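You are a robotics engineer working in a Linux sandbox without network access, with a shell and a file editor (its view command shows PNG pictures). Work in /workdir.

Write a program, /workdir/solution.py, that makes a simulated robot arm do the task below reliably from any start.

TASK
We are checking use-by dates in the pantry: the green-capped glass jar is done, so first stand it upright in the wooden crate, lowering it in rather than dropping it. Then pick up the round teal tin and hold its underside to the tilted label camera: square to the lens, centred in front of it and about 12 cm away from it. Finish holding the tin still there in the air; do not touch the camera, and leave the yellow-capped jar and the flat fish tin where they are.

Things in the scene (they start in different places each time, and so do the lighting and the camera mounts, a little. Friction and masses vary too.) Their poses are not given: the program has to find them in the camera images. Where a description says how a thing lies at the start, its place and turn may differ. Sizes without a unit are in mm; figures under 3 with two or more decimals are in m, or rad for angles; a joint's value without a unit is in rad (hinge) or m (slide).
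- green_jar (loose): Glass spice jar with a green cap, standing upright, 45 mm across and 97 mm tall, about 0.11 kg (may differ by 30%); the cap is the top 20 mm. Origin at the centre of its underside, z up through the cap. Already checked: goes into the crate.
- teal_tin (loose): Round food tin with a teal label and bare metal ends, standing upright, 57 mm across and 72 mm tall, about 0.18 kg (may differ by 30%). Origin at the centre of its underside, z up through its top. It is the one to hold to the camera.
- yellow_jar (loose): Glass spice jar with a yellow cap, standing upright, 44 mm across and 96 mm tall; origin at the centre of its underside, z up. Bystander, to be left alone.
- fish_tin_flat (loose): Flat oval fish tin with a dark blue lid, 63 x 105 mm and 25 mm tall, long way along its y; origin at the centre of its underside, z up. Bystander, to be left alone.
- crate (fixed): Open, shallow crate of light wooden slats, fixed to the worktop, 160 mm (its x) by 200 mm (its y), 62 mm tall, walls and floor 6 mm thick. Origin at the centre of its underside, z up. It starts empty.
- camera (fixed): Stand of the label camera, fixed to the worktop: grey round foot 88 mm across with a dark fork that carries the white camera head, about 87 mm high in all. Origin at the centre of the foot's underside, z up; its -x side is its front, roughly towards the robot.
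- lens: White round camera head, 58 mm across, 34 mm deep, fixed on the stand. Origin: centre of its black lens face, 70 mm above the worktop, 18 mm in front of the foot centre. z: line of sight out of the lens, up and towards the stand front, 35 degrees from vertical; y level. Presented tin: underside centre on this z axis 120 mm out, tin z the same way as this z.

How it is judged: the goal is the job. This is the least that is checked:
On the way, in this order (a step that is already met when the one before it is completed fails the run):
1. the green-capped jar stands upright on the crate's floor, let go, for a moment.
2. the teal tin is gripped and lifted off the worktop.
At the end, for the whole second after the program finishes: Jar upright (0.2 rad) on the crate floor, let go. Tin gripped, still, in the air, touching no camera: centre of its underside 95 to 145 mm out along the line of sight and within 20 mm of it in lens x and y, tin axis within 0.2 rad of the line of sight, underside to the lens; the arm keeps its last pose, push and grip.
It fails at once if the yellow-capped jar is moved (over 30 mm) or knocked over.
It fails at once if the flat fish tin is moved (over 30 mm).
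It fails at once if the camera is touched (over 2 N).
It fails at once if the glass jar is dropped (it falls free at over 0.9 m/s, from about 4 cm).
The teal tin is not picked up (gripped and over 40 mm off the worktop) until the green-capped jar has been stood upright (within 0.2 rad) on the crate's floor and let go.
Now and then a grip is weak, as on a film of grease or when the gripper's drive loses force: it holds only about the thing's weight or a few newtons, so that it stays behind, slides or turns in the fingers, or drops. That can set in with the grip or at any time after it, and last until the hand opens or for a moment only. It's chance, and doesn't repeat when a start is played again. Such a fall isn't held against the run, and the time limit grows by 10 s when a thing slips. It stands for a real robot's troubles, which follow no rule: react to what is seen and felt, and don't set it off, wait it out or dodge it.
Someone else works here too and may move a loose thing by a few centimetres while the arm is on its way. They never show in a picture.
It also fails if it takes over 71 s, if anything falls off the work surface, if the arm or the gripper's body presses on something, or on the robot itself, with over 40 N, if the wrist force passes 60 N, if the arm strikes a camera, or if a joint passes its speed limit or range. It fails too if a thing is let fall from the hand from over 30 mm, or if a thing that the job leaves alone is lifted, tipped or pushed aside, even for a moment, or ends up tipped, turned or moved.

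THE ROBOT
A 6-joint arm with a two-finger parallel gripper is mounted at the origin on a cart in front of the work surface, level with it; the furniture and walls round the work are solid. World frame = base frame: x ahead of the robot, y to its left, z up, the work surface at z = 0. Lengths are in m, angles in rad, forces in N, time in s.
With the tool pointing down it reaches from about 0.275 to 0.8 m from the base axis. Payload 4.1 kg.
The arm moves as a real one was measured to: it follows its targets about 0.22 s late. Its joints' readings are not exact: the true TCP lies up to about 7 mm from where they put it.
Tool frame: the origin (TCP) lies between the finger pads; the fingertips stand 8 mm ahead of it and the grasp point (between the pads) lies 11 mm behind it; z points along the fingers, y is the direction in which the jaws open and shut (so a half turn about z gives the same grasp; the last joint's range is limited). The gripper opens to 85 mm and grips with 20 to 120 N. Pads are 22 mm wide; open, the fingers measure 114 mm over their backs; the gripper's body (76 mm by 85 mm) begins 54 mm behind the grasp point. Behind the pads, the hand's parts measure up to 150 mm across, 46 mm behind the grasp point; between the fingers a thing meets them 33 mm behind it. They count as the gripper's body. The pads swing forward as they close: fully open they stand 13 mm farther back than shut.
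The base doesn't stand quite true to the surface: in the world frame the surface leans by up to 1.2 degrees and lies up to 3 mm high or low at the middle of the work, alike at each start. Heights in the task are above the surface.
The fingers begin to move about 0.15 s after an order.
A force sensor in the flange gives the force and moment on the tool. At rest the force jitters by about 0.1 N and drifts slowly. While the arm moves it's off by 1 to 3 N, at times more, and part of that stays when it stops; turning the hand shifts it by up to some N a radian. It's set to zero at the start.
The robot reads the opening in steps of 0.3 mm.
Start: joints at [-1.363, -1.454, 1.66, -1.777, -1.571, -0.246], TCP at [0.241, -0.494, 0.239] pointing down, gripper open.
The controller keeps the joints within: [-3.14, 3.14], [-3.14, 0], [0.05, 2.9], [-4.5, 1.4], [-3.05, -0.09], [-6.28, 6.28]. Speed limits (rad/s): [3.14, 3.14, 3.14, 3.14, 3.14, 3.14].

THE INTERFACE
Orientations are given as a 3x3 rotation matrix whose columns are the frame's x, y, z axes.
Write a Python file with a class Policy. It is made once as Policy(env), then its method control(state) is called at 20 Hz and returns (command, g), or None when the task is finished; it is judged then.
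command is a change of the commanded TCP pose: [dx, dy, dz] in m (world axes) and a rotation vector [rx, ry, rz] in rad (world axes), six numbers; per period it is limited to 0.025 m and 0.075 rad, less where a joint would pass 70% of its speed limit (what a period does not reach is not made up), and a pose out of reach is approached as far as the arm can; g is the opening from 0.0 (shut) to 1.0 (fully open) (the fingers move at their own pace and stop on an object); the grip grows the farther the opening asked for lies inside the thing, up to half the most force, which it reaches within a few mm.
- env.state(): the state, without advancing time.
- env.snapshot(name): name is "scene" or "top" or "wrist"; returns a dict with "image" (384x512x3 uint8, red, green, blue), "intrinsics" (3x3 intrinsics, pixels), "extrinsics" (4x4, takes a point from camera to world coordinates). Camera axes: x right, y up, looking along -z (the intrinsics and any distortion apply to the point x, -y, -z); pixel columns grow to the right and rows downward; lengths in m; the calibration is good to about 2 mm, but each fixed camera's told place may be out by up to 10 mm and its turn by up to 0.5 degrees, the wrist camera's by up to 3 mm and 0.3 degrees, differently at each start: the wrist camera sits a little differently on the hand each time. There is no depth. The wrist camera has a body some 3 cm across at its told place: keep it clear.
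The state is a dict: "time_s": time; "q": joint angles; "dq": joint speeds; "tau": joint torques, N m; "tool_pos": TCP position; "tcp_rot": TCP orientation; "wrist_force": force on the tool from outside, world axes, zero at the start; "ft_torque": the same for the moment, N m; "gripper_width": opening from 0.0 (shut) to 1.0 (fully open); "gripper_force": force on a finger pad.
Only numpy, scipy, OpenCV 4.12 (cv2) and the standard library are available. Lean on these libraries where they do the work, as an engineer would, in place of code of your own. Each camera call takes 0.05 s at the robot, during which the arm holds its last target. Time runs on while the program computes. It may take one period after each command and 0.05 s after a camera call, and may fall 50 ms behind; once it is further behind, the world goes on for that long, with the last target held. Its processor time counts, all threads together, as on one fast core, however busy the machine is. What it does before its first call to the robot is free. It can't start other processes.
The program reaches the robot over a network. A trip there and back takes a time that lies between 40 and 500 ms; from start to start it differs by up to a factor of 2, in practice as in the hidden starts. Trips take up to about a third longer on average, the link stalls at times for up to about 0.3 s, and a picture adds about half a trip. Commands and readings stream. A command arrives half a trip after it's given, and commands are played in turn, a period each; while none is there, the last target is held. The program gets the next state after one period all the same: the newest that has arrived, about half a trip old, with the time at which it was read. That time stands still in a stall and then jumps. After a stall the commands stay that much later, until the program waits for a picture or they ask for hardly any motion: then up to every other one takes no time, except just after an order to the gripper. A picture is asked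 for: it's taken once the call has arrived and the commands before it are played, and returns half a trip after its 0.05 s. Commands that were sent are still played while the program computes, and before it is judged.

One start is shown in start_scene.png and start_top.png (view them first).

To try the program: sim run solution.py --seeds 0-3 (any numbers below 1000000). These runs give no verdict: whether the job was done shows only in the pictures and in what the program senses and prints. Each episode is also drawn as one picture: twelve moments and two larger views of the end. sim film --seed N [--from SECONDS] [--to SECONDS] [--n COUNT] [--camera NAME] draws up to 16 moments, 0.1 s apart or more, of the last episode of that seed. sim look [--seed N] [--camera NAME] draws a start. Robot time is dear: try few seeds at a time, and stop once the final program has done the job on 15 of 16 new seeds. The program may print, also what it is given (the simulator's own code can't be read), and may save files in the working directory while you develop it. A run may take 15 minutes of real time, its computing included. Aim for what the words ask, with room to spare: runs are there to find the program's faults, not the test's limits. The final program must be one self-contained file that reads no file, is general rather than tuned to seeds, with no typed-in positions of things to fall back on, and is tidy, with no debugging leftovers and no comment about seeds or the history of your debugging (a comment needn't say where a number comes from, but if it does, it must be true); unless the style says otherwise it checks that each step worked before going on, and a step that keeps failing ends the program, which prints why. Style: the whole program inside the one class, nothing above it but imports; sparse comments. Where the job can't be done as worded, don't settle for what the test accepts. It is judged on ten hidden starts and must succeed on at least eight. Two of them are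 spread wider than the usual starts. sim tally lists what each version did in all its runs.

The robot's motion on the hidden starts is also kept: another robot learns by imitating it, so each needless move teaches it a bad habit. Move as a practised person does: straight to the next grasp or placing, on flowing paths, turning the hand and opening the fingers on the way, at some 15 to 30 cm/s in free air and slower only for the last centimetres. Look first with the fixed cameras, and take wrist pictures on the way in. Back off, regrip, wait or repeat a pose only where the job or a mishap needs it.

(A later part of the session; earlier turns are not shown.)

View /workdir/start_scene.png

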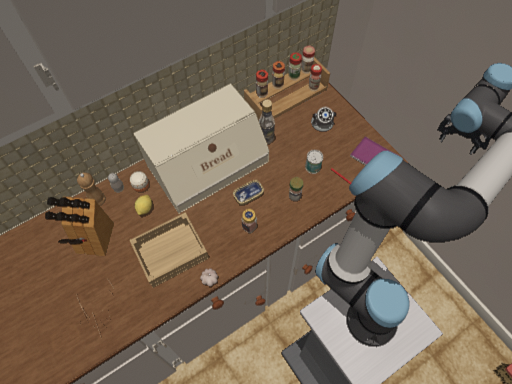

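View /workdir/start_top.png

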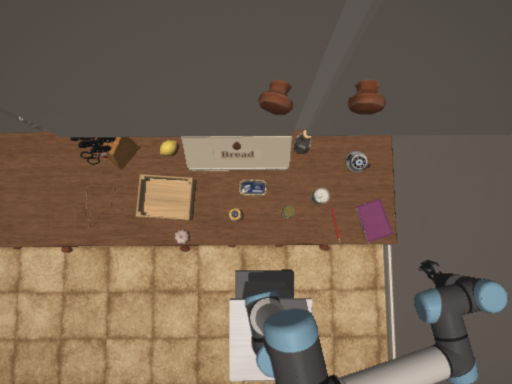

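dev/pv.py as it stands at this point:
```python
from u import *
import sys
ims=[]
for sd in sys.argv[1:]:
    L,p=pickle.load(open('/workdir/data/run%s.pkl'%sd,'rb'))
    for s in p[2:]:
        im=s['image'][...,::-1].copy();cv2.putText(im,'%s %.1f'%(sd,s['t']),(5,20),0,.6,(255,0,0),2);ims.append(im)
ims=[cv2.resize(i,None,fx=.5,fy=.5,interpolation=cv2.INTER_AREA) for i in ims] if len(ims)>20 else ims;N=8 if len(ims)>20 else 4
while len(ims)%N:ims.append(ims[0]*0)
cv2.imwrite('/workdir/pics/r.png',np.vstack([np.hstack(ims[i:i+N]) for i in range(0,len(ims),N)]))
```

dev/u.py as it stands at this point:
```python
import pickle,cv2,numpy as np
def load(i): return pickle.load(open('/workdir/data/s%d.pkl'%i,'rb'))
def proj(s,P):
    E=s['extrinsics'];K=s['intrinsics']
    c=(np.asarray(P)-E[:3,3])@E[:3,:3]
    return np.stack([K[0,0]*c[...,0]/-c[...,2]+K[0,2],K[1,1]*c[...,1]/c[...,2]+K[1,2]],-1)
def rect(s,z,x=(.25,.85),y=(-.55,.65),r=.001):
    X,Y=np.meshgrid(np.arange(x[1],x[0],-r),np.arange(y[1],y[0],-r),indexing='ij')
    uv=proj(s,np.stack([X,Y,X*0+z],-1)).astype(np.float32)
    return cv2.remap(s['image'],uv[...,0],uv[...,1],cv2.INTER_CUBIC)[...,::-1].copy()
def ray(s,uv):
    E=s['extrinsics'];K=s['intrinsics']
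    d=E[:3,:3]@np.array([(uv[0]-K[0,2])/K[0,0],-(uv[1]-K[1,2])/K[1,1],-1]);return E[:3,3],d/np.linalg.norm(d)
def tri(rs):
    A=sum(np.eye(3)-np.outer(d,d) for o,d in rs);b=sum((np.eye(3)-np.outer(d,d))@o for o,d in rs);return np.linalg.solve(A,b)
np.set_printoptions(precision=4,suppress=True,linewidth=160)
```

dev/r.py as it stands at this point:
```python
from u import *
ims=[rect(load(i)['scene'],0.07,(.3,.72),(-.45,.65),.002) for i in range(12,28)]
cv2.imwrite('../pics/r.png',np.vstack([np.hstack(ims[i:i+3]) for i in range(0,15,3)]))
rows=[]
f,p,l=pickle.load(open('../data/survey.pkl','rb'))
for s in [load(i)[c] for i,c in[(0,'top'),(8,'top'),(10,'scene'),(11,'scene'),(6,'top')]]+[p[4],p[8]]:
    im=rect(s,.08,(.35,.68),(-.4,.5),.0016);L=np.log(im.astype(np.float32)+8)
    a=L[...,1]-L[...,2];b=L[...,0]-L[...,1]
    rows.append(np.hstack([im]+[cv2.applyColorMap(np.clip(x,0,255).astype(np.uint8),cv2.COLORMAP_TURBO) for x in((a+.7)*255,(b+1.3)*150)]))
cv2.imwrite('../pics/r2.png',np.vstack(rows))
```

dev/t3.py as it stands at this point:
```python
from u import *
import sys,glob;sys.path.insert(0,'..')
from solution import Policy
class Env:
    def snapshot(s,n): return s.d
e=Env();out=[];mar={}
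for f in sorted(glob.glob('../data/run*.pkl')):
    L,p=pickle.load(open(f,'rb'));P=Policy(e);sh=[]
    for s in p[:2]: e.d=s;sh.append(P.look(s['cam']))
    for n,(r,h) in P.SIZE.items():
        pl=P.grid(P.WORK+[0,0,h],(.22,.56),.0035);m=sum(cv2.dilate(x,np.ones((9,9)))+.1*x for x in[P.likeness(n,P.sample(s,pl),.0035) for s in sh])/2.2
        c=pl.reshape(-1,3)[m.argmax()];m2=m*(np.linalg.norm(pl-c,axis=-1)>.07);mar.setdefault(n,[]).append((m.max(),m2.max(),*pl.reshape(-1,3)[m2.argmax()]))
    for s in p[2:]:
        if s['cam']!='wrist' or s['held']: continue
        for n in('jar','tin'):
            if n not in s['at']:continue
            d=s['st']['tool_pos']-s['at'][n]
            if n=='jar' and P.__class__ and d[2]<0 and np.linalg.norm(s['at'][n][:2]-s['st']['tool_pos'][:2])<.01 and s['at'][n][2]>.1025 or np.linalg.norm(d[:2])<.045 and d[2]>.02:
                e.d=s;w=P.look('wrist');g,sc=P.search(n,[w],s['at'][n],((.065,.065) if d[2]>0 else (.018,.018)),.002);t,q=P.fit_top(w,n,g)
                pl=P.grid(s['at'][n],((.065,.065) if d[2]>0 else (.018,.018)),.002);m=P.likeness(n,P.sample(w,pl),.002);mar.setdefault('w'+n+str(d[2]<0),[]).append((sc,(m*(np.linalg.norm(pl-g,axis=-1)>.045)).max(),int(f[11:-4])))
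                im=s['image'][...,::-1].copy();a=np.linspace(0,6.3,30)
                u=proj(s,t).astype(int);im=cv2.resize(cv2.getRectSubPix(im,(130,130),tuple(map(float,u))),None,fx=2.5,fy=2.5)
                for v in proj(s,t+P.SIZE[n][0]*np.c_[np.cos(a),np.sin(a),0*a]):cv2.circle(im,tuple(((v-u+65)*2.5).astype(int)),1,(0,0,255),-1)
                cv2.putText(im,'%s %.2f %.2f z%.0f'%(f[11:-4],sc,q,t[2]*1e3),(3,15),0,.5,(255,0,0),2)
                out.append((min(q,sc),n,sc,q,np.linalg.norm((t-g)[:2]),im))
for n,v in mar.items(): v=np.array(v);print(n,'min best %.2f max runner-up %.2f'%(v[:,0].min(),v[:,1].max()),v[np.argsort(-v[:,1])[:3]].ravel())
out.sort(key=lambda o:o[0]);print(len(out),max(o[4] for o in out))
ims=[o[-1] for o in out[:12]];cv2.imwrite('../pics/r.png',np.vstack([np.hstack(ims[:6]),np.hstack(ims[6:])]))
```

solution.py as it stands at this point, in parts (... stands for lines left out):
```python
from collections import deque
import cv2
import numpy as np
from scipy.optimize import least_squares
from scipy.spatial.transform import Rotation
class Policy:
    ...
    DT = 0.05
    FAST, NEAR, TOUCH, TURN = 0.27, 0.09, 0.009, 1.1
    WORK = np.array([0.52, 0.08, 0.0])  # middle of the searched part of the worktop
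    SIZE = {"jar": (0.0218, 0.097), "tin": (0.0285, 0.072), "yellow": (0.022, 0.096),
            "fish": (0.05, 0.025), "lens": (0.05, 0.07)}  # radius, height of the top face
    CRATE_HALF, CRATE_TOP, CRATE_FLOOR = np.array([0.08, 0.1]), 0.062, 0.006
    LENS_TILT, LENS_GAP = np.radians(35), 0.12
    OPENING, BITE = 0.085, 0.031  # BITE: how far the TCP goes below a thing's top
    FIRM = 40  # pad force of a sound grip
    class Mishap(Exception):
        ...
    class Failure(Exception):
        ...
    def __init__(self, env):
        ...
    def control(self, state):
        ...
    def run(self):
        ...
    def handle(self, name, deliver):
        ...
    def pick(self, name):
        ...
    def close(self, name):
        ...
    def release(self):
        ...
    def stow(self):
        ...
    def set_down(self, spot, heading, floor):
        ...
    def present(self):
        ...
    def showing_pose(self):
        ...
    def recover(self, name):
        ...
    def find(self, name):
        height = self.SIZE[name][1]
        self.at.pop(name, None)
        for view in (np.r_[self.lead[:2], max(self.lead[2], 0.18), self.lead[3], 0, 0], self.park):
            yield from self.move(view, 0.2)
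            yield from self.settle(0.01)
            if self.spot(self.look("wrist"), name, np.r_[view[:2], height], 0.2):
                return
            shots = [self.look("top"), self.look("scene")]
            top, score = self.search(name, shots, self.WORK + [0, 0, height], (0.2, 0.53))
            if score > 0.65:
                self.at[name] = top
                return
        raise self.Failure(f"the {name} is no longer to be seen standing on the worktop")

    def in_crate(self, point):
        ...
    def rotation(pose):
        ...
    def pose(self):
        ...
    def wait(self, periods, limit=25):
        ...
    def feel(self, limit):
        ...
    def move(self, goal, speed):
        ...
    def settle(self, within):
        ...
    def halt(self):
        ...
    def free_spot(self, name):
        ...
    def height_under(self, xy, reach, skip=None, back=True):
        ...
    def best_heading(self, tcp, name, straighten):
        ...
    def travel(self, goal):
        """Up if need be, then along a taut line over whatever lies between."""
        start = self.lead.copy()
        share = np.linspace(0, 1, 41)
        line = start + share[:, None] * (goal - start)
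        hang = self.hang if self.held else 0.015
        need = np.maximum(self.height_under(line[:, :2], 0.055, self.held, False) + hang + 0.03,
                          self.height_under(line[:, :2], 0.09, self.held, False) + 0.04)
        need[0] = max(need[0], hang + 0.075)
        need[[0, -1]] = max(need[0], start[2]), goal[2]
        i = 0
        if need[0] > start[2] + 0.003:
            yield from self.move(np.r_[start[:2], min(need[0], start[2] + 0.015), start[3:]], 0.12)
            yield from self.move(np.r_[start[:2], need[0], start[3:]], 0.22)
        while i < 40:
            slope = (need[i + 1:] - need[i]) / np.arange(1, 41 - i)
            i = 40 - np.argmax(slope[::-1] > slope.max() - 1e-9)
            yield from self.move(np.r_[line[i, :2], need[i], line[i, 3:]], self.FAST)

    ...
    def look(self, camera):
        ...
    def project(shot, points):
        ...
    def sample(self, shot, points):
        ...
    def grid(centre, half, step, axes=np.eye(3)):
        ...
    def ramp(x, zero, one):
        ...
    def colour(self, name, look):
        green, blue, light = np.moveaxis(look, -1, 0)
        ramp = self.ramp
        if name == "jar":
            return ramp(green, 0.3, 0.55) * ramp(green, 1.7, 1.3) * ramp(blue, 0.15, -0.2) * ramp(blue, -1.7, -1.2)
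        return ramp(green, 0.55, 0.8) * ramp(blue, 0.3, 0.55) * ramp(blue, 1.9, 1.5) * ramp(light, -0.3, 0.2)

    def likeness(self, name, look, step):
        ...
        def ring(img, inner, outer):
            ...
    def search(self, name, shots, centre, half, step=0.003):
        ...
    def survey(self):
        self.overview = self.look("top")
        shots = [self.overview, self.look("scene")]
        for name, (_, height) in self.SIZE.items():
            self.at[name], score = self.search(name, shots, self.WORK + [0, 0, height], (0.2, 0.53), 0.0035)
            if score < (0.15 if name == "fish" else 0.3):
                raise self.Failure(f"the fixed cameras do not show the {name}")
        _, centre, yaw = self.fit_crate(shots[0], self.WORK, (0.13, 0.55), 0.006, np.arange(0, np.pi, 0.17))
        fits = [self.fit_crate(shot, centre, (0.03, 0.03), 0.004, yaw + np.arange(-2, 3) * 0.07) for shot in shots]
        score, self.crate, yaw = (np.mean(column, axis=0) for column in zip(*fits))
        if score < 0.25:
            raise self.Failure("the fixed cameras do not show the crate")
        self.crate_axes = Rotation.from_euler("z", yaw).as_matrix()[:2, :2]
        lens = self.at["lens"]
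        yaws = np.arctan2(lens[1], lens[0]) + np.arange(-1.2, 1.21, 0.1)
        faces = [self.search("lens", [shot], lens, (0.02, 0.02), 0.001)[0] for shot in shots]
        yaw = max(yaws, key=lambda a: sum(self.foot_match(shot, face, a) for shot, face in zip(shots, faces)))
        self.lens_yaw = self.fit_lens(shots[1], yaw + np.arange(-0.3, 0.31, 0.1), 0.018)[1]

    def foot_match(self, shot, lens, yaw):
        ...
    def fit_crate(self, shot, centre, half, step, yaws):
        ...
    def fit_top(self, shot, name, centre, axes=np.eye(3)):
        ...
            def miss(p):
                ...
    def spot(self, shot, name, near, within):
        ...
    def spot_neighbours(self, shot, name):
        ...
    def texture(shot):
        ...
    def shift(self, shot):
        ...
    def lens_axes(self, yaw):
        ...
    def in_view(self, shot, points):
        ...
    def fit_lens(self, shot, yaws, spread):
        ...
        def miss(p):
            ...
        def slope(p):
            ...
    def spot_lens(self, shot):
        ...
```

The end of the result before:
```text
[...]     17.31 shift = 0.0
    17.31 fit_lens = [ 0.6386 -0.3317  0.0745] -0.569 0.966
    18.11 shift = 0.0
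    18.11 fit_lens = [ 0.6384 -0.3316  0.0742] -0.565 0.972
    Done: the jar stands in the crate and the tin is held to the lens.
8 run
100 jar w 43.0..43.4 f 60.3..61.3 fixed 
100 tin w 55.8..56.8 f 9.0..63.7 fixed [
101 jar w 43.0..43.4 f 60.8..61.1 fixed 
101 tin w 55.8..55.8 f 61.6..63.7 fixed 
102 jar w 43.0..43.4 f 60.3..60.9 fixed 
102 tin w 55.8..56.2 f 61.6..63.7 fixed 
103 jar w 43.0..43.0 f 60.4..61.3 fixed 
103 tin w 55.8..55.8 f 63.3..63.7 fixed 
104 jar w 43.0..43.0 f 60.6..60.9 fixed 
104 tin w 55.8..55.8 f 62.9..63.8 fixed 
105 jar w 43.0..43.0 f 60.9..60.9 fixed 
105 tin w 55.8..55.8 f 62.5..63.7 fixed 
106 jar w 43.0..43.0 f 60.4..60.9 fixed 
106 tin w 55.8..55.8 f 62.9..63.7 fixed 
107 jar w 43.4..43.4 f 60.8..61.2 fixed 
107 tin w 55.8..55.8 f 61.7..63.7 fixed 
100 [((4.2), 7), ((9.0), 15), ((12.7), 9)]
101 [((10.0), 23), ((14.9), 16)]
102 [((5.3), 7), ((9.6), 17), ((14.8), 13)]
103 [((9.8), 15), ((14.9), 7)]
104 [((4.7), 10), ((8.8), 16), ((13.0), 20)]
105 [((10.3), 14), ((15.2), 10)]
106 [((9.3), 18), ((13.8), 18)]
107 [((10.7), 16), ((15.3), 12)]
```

```bash
cd /workdir/dev; python3 pv.py 106 105; cat > r.py <<'E'
from u import *
import sys;sys.path.insert(0,'..')
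from solution import Policy
class Env:
    def snapshot(s,n): return s.d
e=Env();P=Policy(e);rows=[]
for sd,k in((106,2),(106,5),(100,2),(18,2),(104,5),(33,5)):
    L,p=pickle.load(open('../data/run%d.pkl'%sd,'rb'));e.d=p[k];w=P.look('wrist');print(P.wood)
    g,sc=P.search('jar',[w],p[k]['at']['jar'],(.06,.06),.002);pl=P.grid(g,(.05,.05),.0004);lk=P.sample(w,pl);print(sd,sc,np.percentile(lk[95:155,95:155].reshape(-1,3),[5,50,95],axis=0).T.ravel())
    uv=proj(w,pl).astype(np.float32)
    rows.append(np.vstack([cv2.remap(w['image'],uv,None,1)[...,::-1]]+[cv2.applyColorMap(np.clip(x,0,255).astype(np.uint8),cv2.COLORMAP_TURBO) for x in(lk[...,0]*90+30,lk[...,1]*90+150,P.colour('jar',lk)*255)]))
cv2.imwrite('../pics/r2.png',np.hstack(rows))
E
python3 r.py
```

View /workdir/pics/r.png

View /workdir/pics/r2.png

```text
{'wrist': array([-0.3833, -0.4589,  4.639 ], dtype=float32)}
106 0.7732434 [ 0.3917  0.5408  0.6936 -0.3374 -0.2556 -0.1607 -0.1766 -0.088  -0.0601]
{'wrist': array([-0.3353, -0.4409,  4.6822], dtype=float32)}
106 0.53659123 [ 0.2452  0.496   0.7383 -0.9012 -0.8047 -0.6502  0.0817  0.0933  0.1592]
{'wrist': array([-0.4318, -0.6005,  4.8599], dtype=float32)}
100 0.8334322 [ 0.3909  0.5684  0.7444 -0.5226 -0.462  -0.1788 -0.077   0.0579  0.0882]
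{'wrist': array([-0.4204, -0.5761,  4.7422], dtype=float32)}
18 0.70278656 [ 0.4427  0.6225  0.8324 -0.5581 -0.1229 -0.0479 -0.4291 -0.4118  0.1767]
{'wrist': array([-0.3813, -0.5107,  4.6581], dtype=float32)}
104 0.6942904 [ 0.4452  0.6215  0.8013 -0.2413 -0.1829 -0.1097 -0.3359 -0.3129 -0.2719]
{'wrist': array([-0.3567, -0.4552,  4.8129], dtype=float32)}
33 0.8643003 [ 0.4099  0.6467  0.9077 -0.858  -0.6372 -0.4517 -0.3592 -0.1957  0.1548]
```

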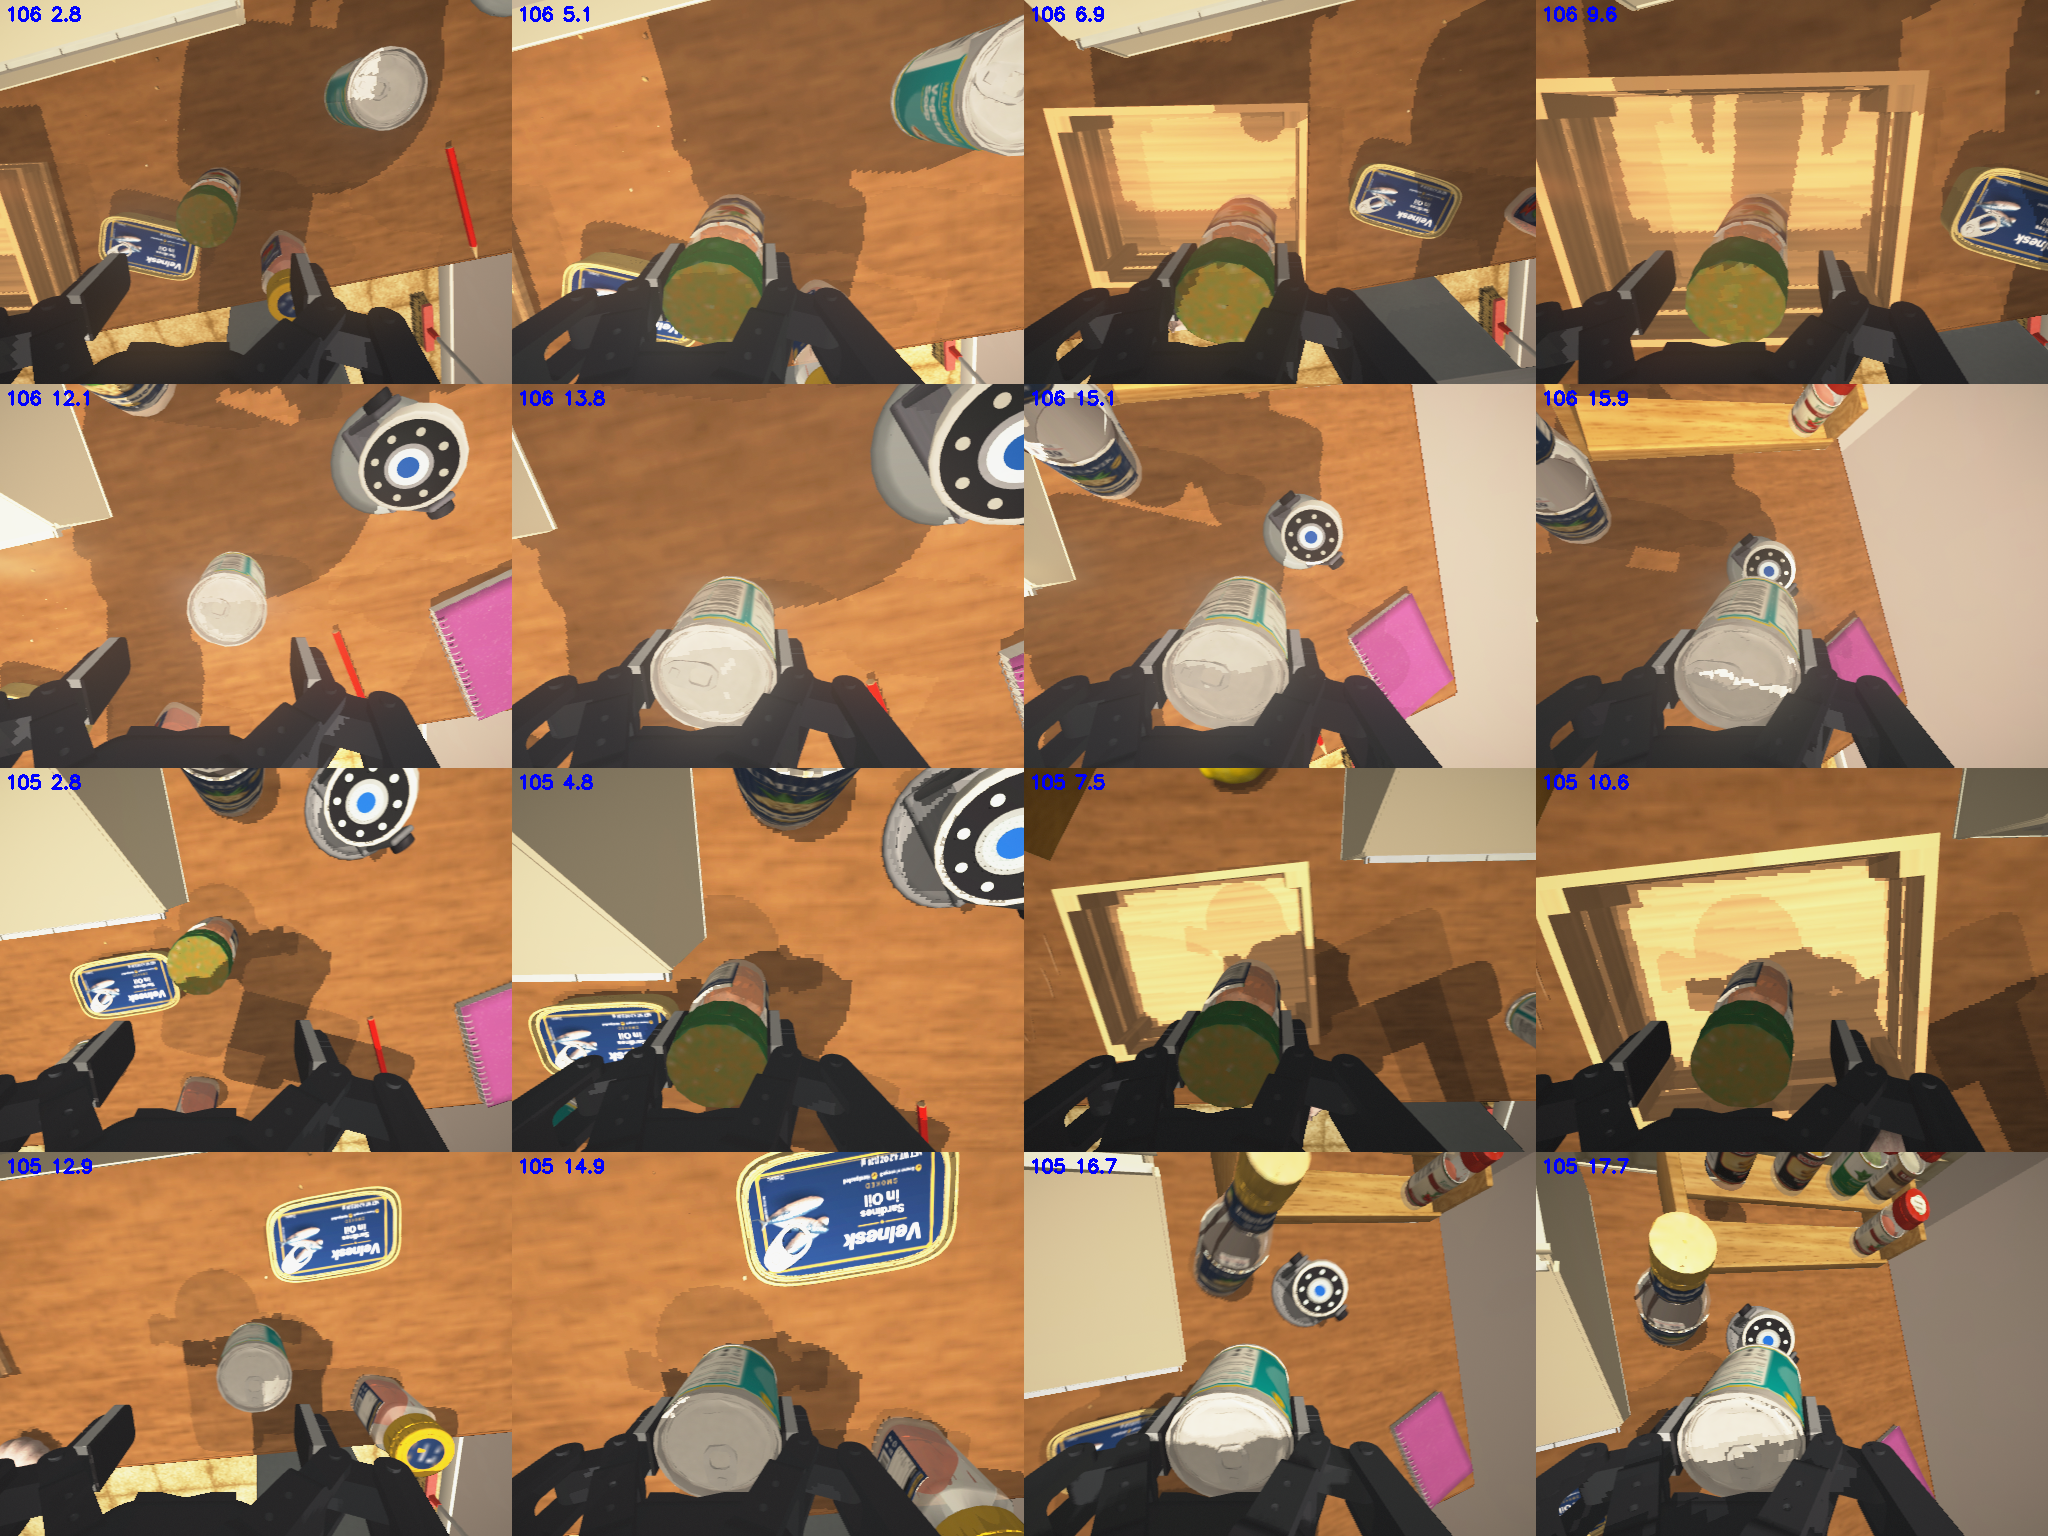

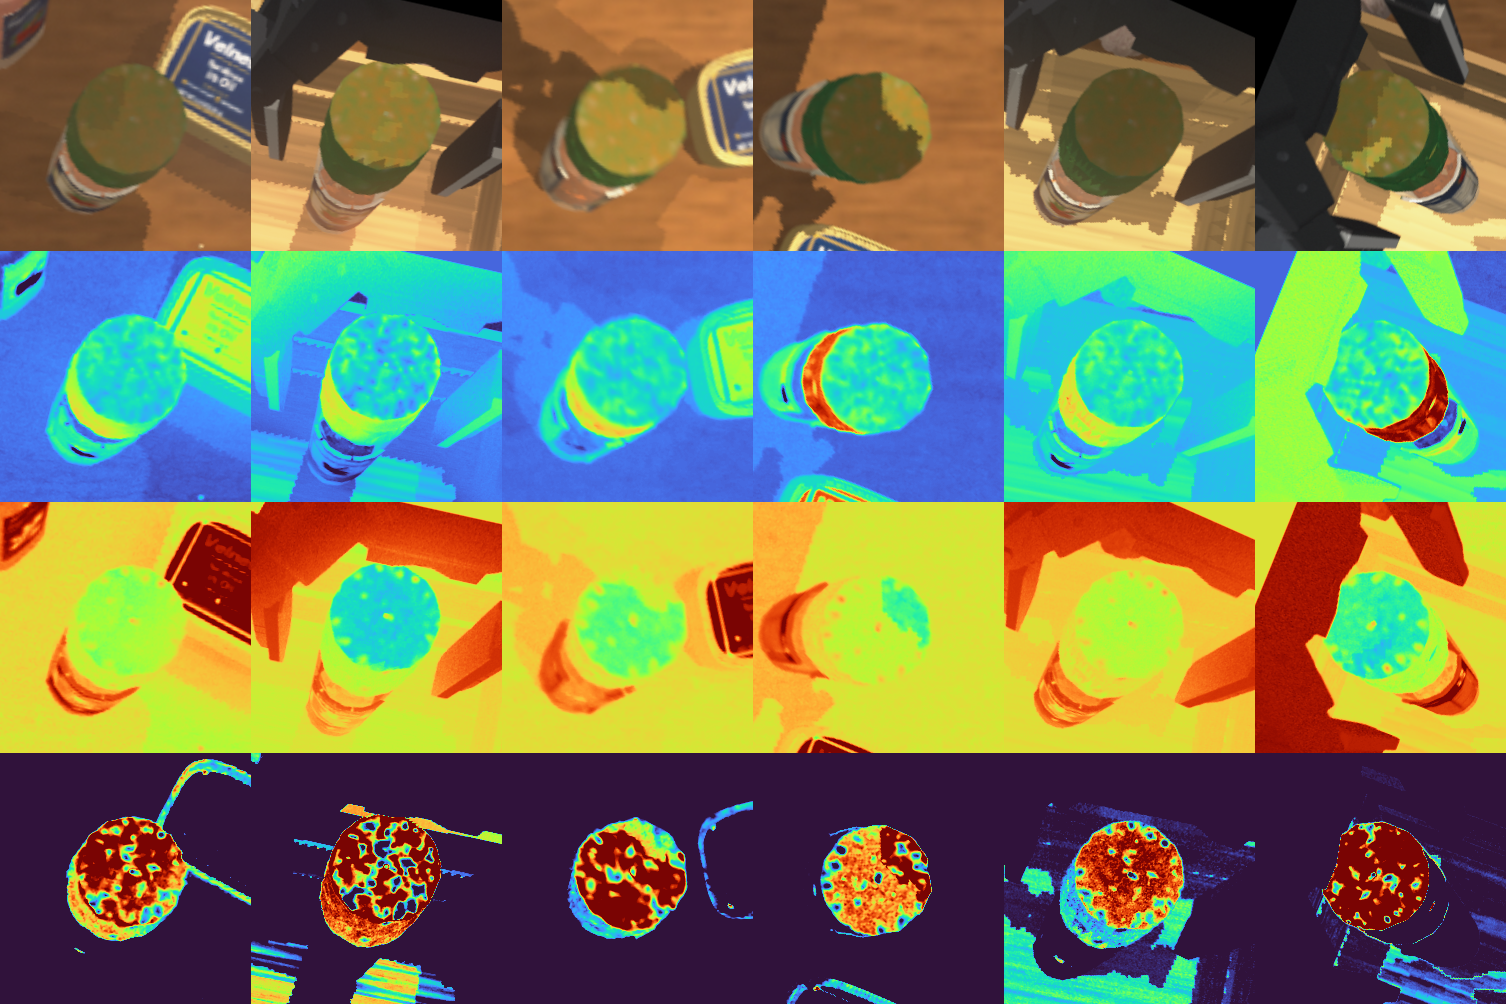

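```bash
cd /workdir; python3 - <<'E'
s=open('solution.py').read()
def rep(a,b):
    global s
    assert a in s,a
    s=s.replace(a,b)
rep("ramp(green, 0.3, 0.55) * ramp(green, 1.7, 1.3) * ramp(blue, 0.15, -0.2) * ramp(blue, -1.7, -1.2)","ramp(green, 0.2, 0.4) * ramp(green, 1.2, 0.92) * ramp(blue, 0.15, -0.15)")
rep('''            self.at[name], score = self.search(name, shots, self.WORK + [0, 0, height], (0.2, 0.53), 0.0035)''','''            half = (0.25 if name == "lens" else 0.16, 0.53)
            self.at[name], score = self.search(name, shots, self.WORK + [0, 0, height], half, 0.0035)''')
rep("(0.2, 0.53))","(0.16, 0.53))")
rep('''        need = np.maximum(self.height_under(line[:, :2], 0.055, self.held, False) + hang + 0.03,
                          self.height_under(line[:, :2], 0.09, self.held, False) + 0.04)
''','''        need = np.max([self.height_under(line[:, :2], reach, self.held, back) + room for reach, back, room in (
            (0.035, True, hang + 0.01), (0.055, False, hang + 0.03), (0.09, False, 0.04))], axis=0)
''')
open('solution.py','w').write(s)
t=open('dev/t3.py').read()
t=t.replace("(.22,.56)","(.2,.56)").replace("c=pl.reshape","m*=(np.abs(pl[...,0]-.52)<(.16 if n!='lens' else 1));c=pl.reshape").replace("out.sort(","print('jar z',np.sort([o[5] for o in out if o[1]=='jar']).round(3));out.sort(").replace("[:2]),im))","[:2]),t[2],im))")
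open('dev/t3.py','w').write(t)
E
cd dev; python3 t3.py
```

View /workdir/pics/r.png

```text
jar min best 0.92 max runner-up 0.49 [0.9565 0.4883 0.6775 0.402  0.097  0.9432 0.479  0.6775 0.4125 0.097  0.9593 0.4782 0.6775 0.3985 0.097 ]
tin min best 0.81 max runner-up 0.54 [ 0.9911  0.5389  0.3765  0.346   0.072   0.9369  0.5147  0.3765  0.3425  0.072   0.9595  0.5091  0.653  -0.333   0.072 ]
yellow min best 0.64 max runner-up 0.38 [0.7378 0.3833 0.6775 0.6155 0.096  0.7802 0.366  0.6775 0.6155 0.096  0.8076 0.3492 0.6775 0.612  0.096 ]
fish min best 0.33 max runner-up 0.20 [ 0.6811  0.2004  0.3625 -0.3085  0.025   0.6376  0.1666  0.3625 -0.291   0.025   0.6608  0.1505  0.3625 -0.2875  0.025 ]
lens min best 0.62 max runner-up 0.24 [ 0.6798  0.238   0.3275 -0.431   0.07    0.6697  0.2157  0.4115 -0.025   0.07    0.8172  0.1858  0.331  -0.4415  0.07  ]
wjarFalse min best 0.81 max runner-up 0.42 [ 0.9178  0.4238 34.      0.9676  0.313  25.      0.9553  0.1775  1.    ]
wjarTrue min best 0.65 max runner-up 0.00 [  0.8242   0.       0.       0.8773   0.       1.       0.826    0.     100.    ]
wtinFalse min best 0.74 max runner-up 0.21 [  0.7893   0.2127 107.       0.9276   0.21     0.       0.8462   0.196  104.    ]
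jar z [0.093 0.095 0.095 0.095 0.095 0.095 0.095 0.096 0.096 0.096 0.096 0.096 0.096 0.096 0.096 0.096 0.097 0.097 0.097 0.097 0.097 0.098 0.098 0.098 0.098 0.098
 0.099 0.099 0.099 0.099 0.099 0.099 0.099 0.1   0.1   0.1   0.1   0.101 0.101 0.101 0.101 0.101 0.101 0.101 0.102 0.102 0.102 0.102 0.102 0.102 0.103 0.103]
78 0.00453256082202752
```

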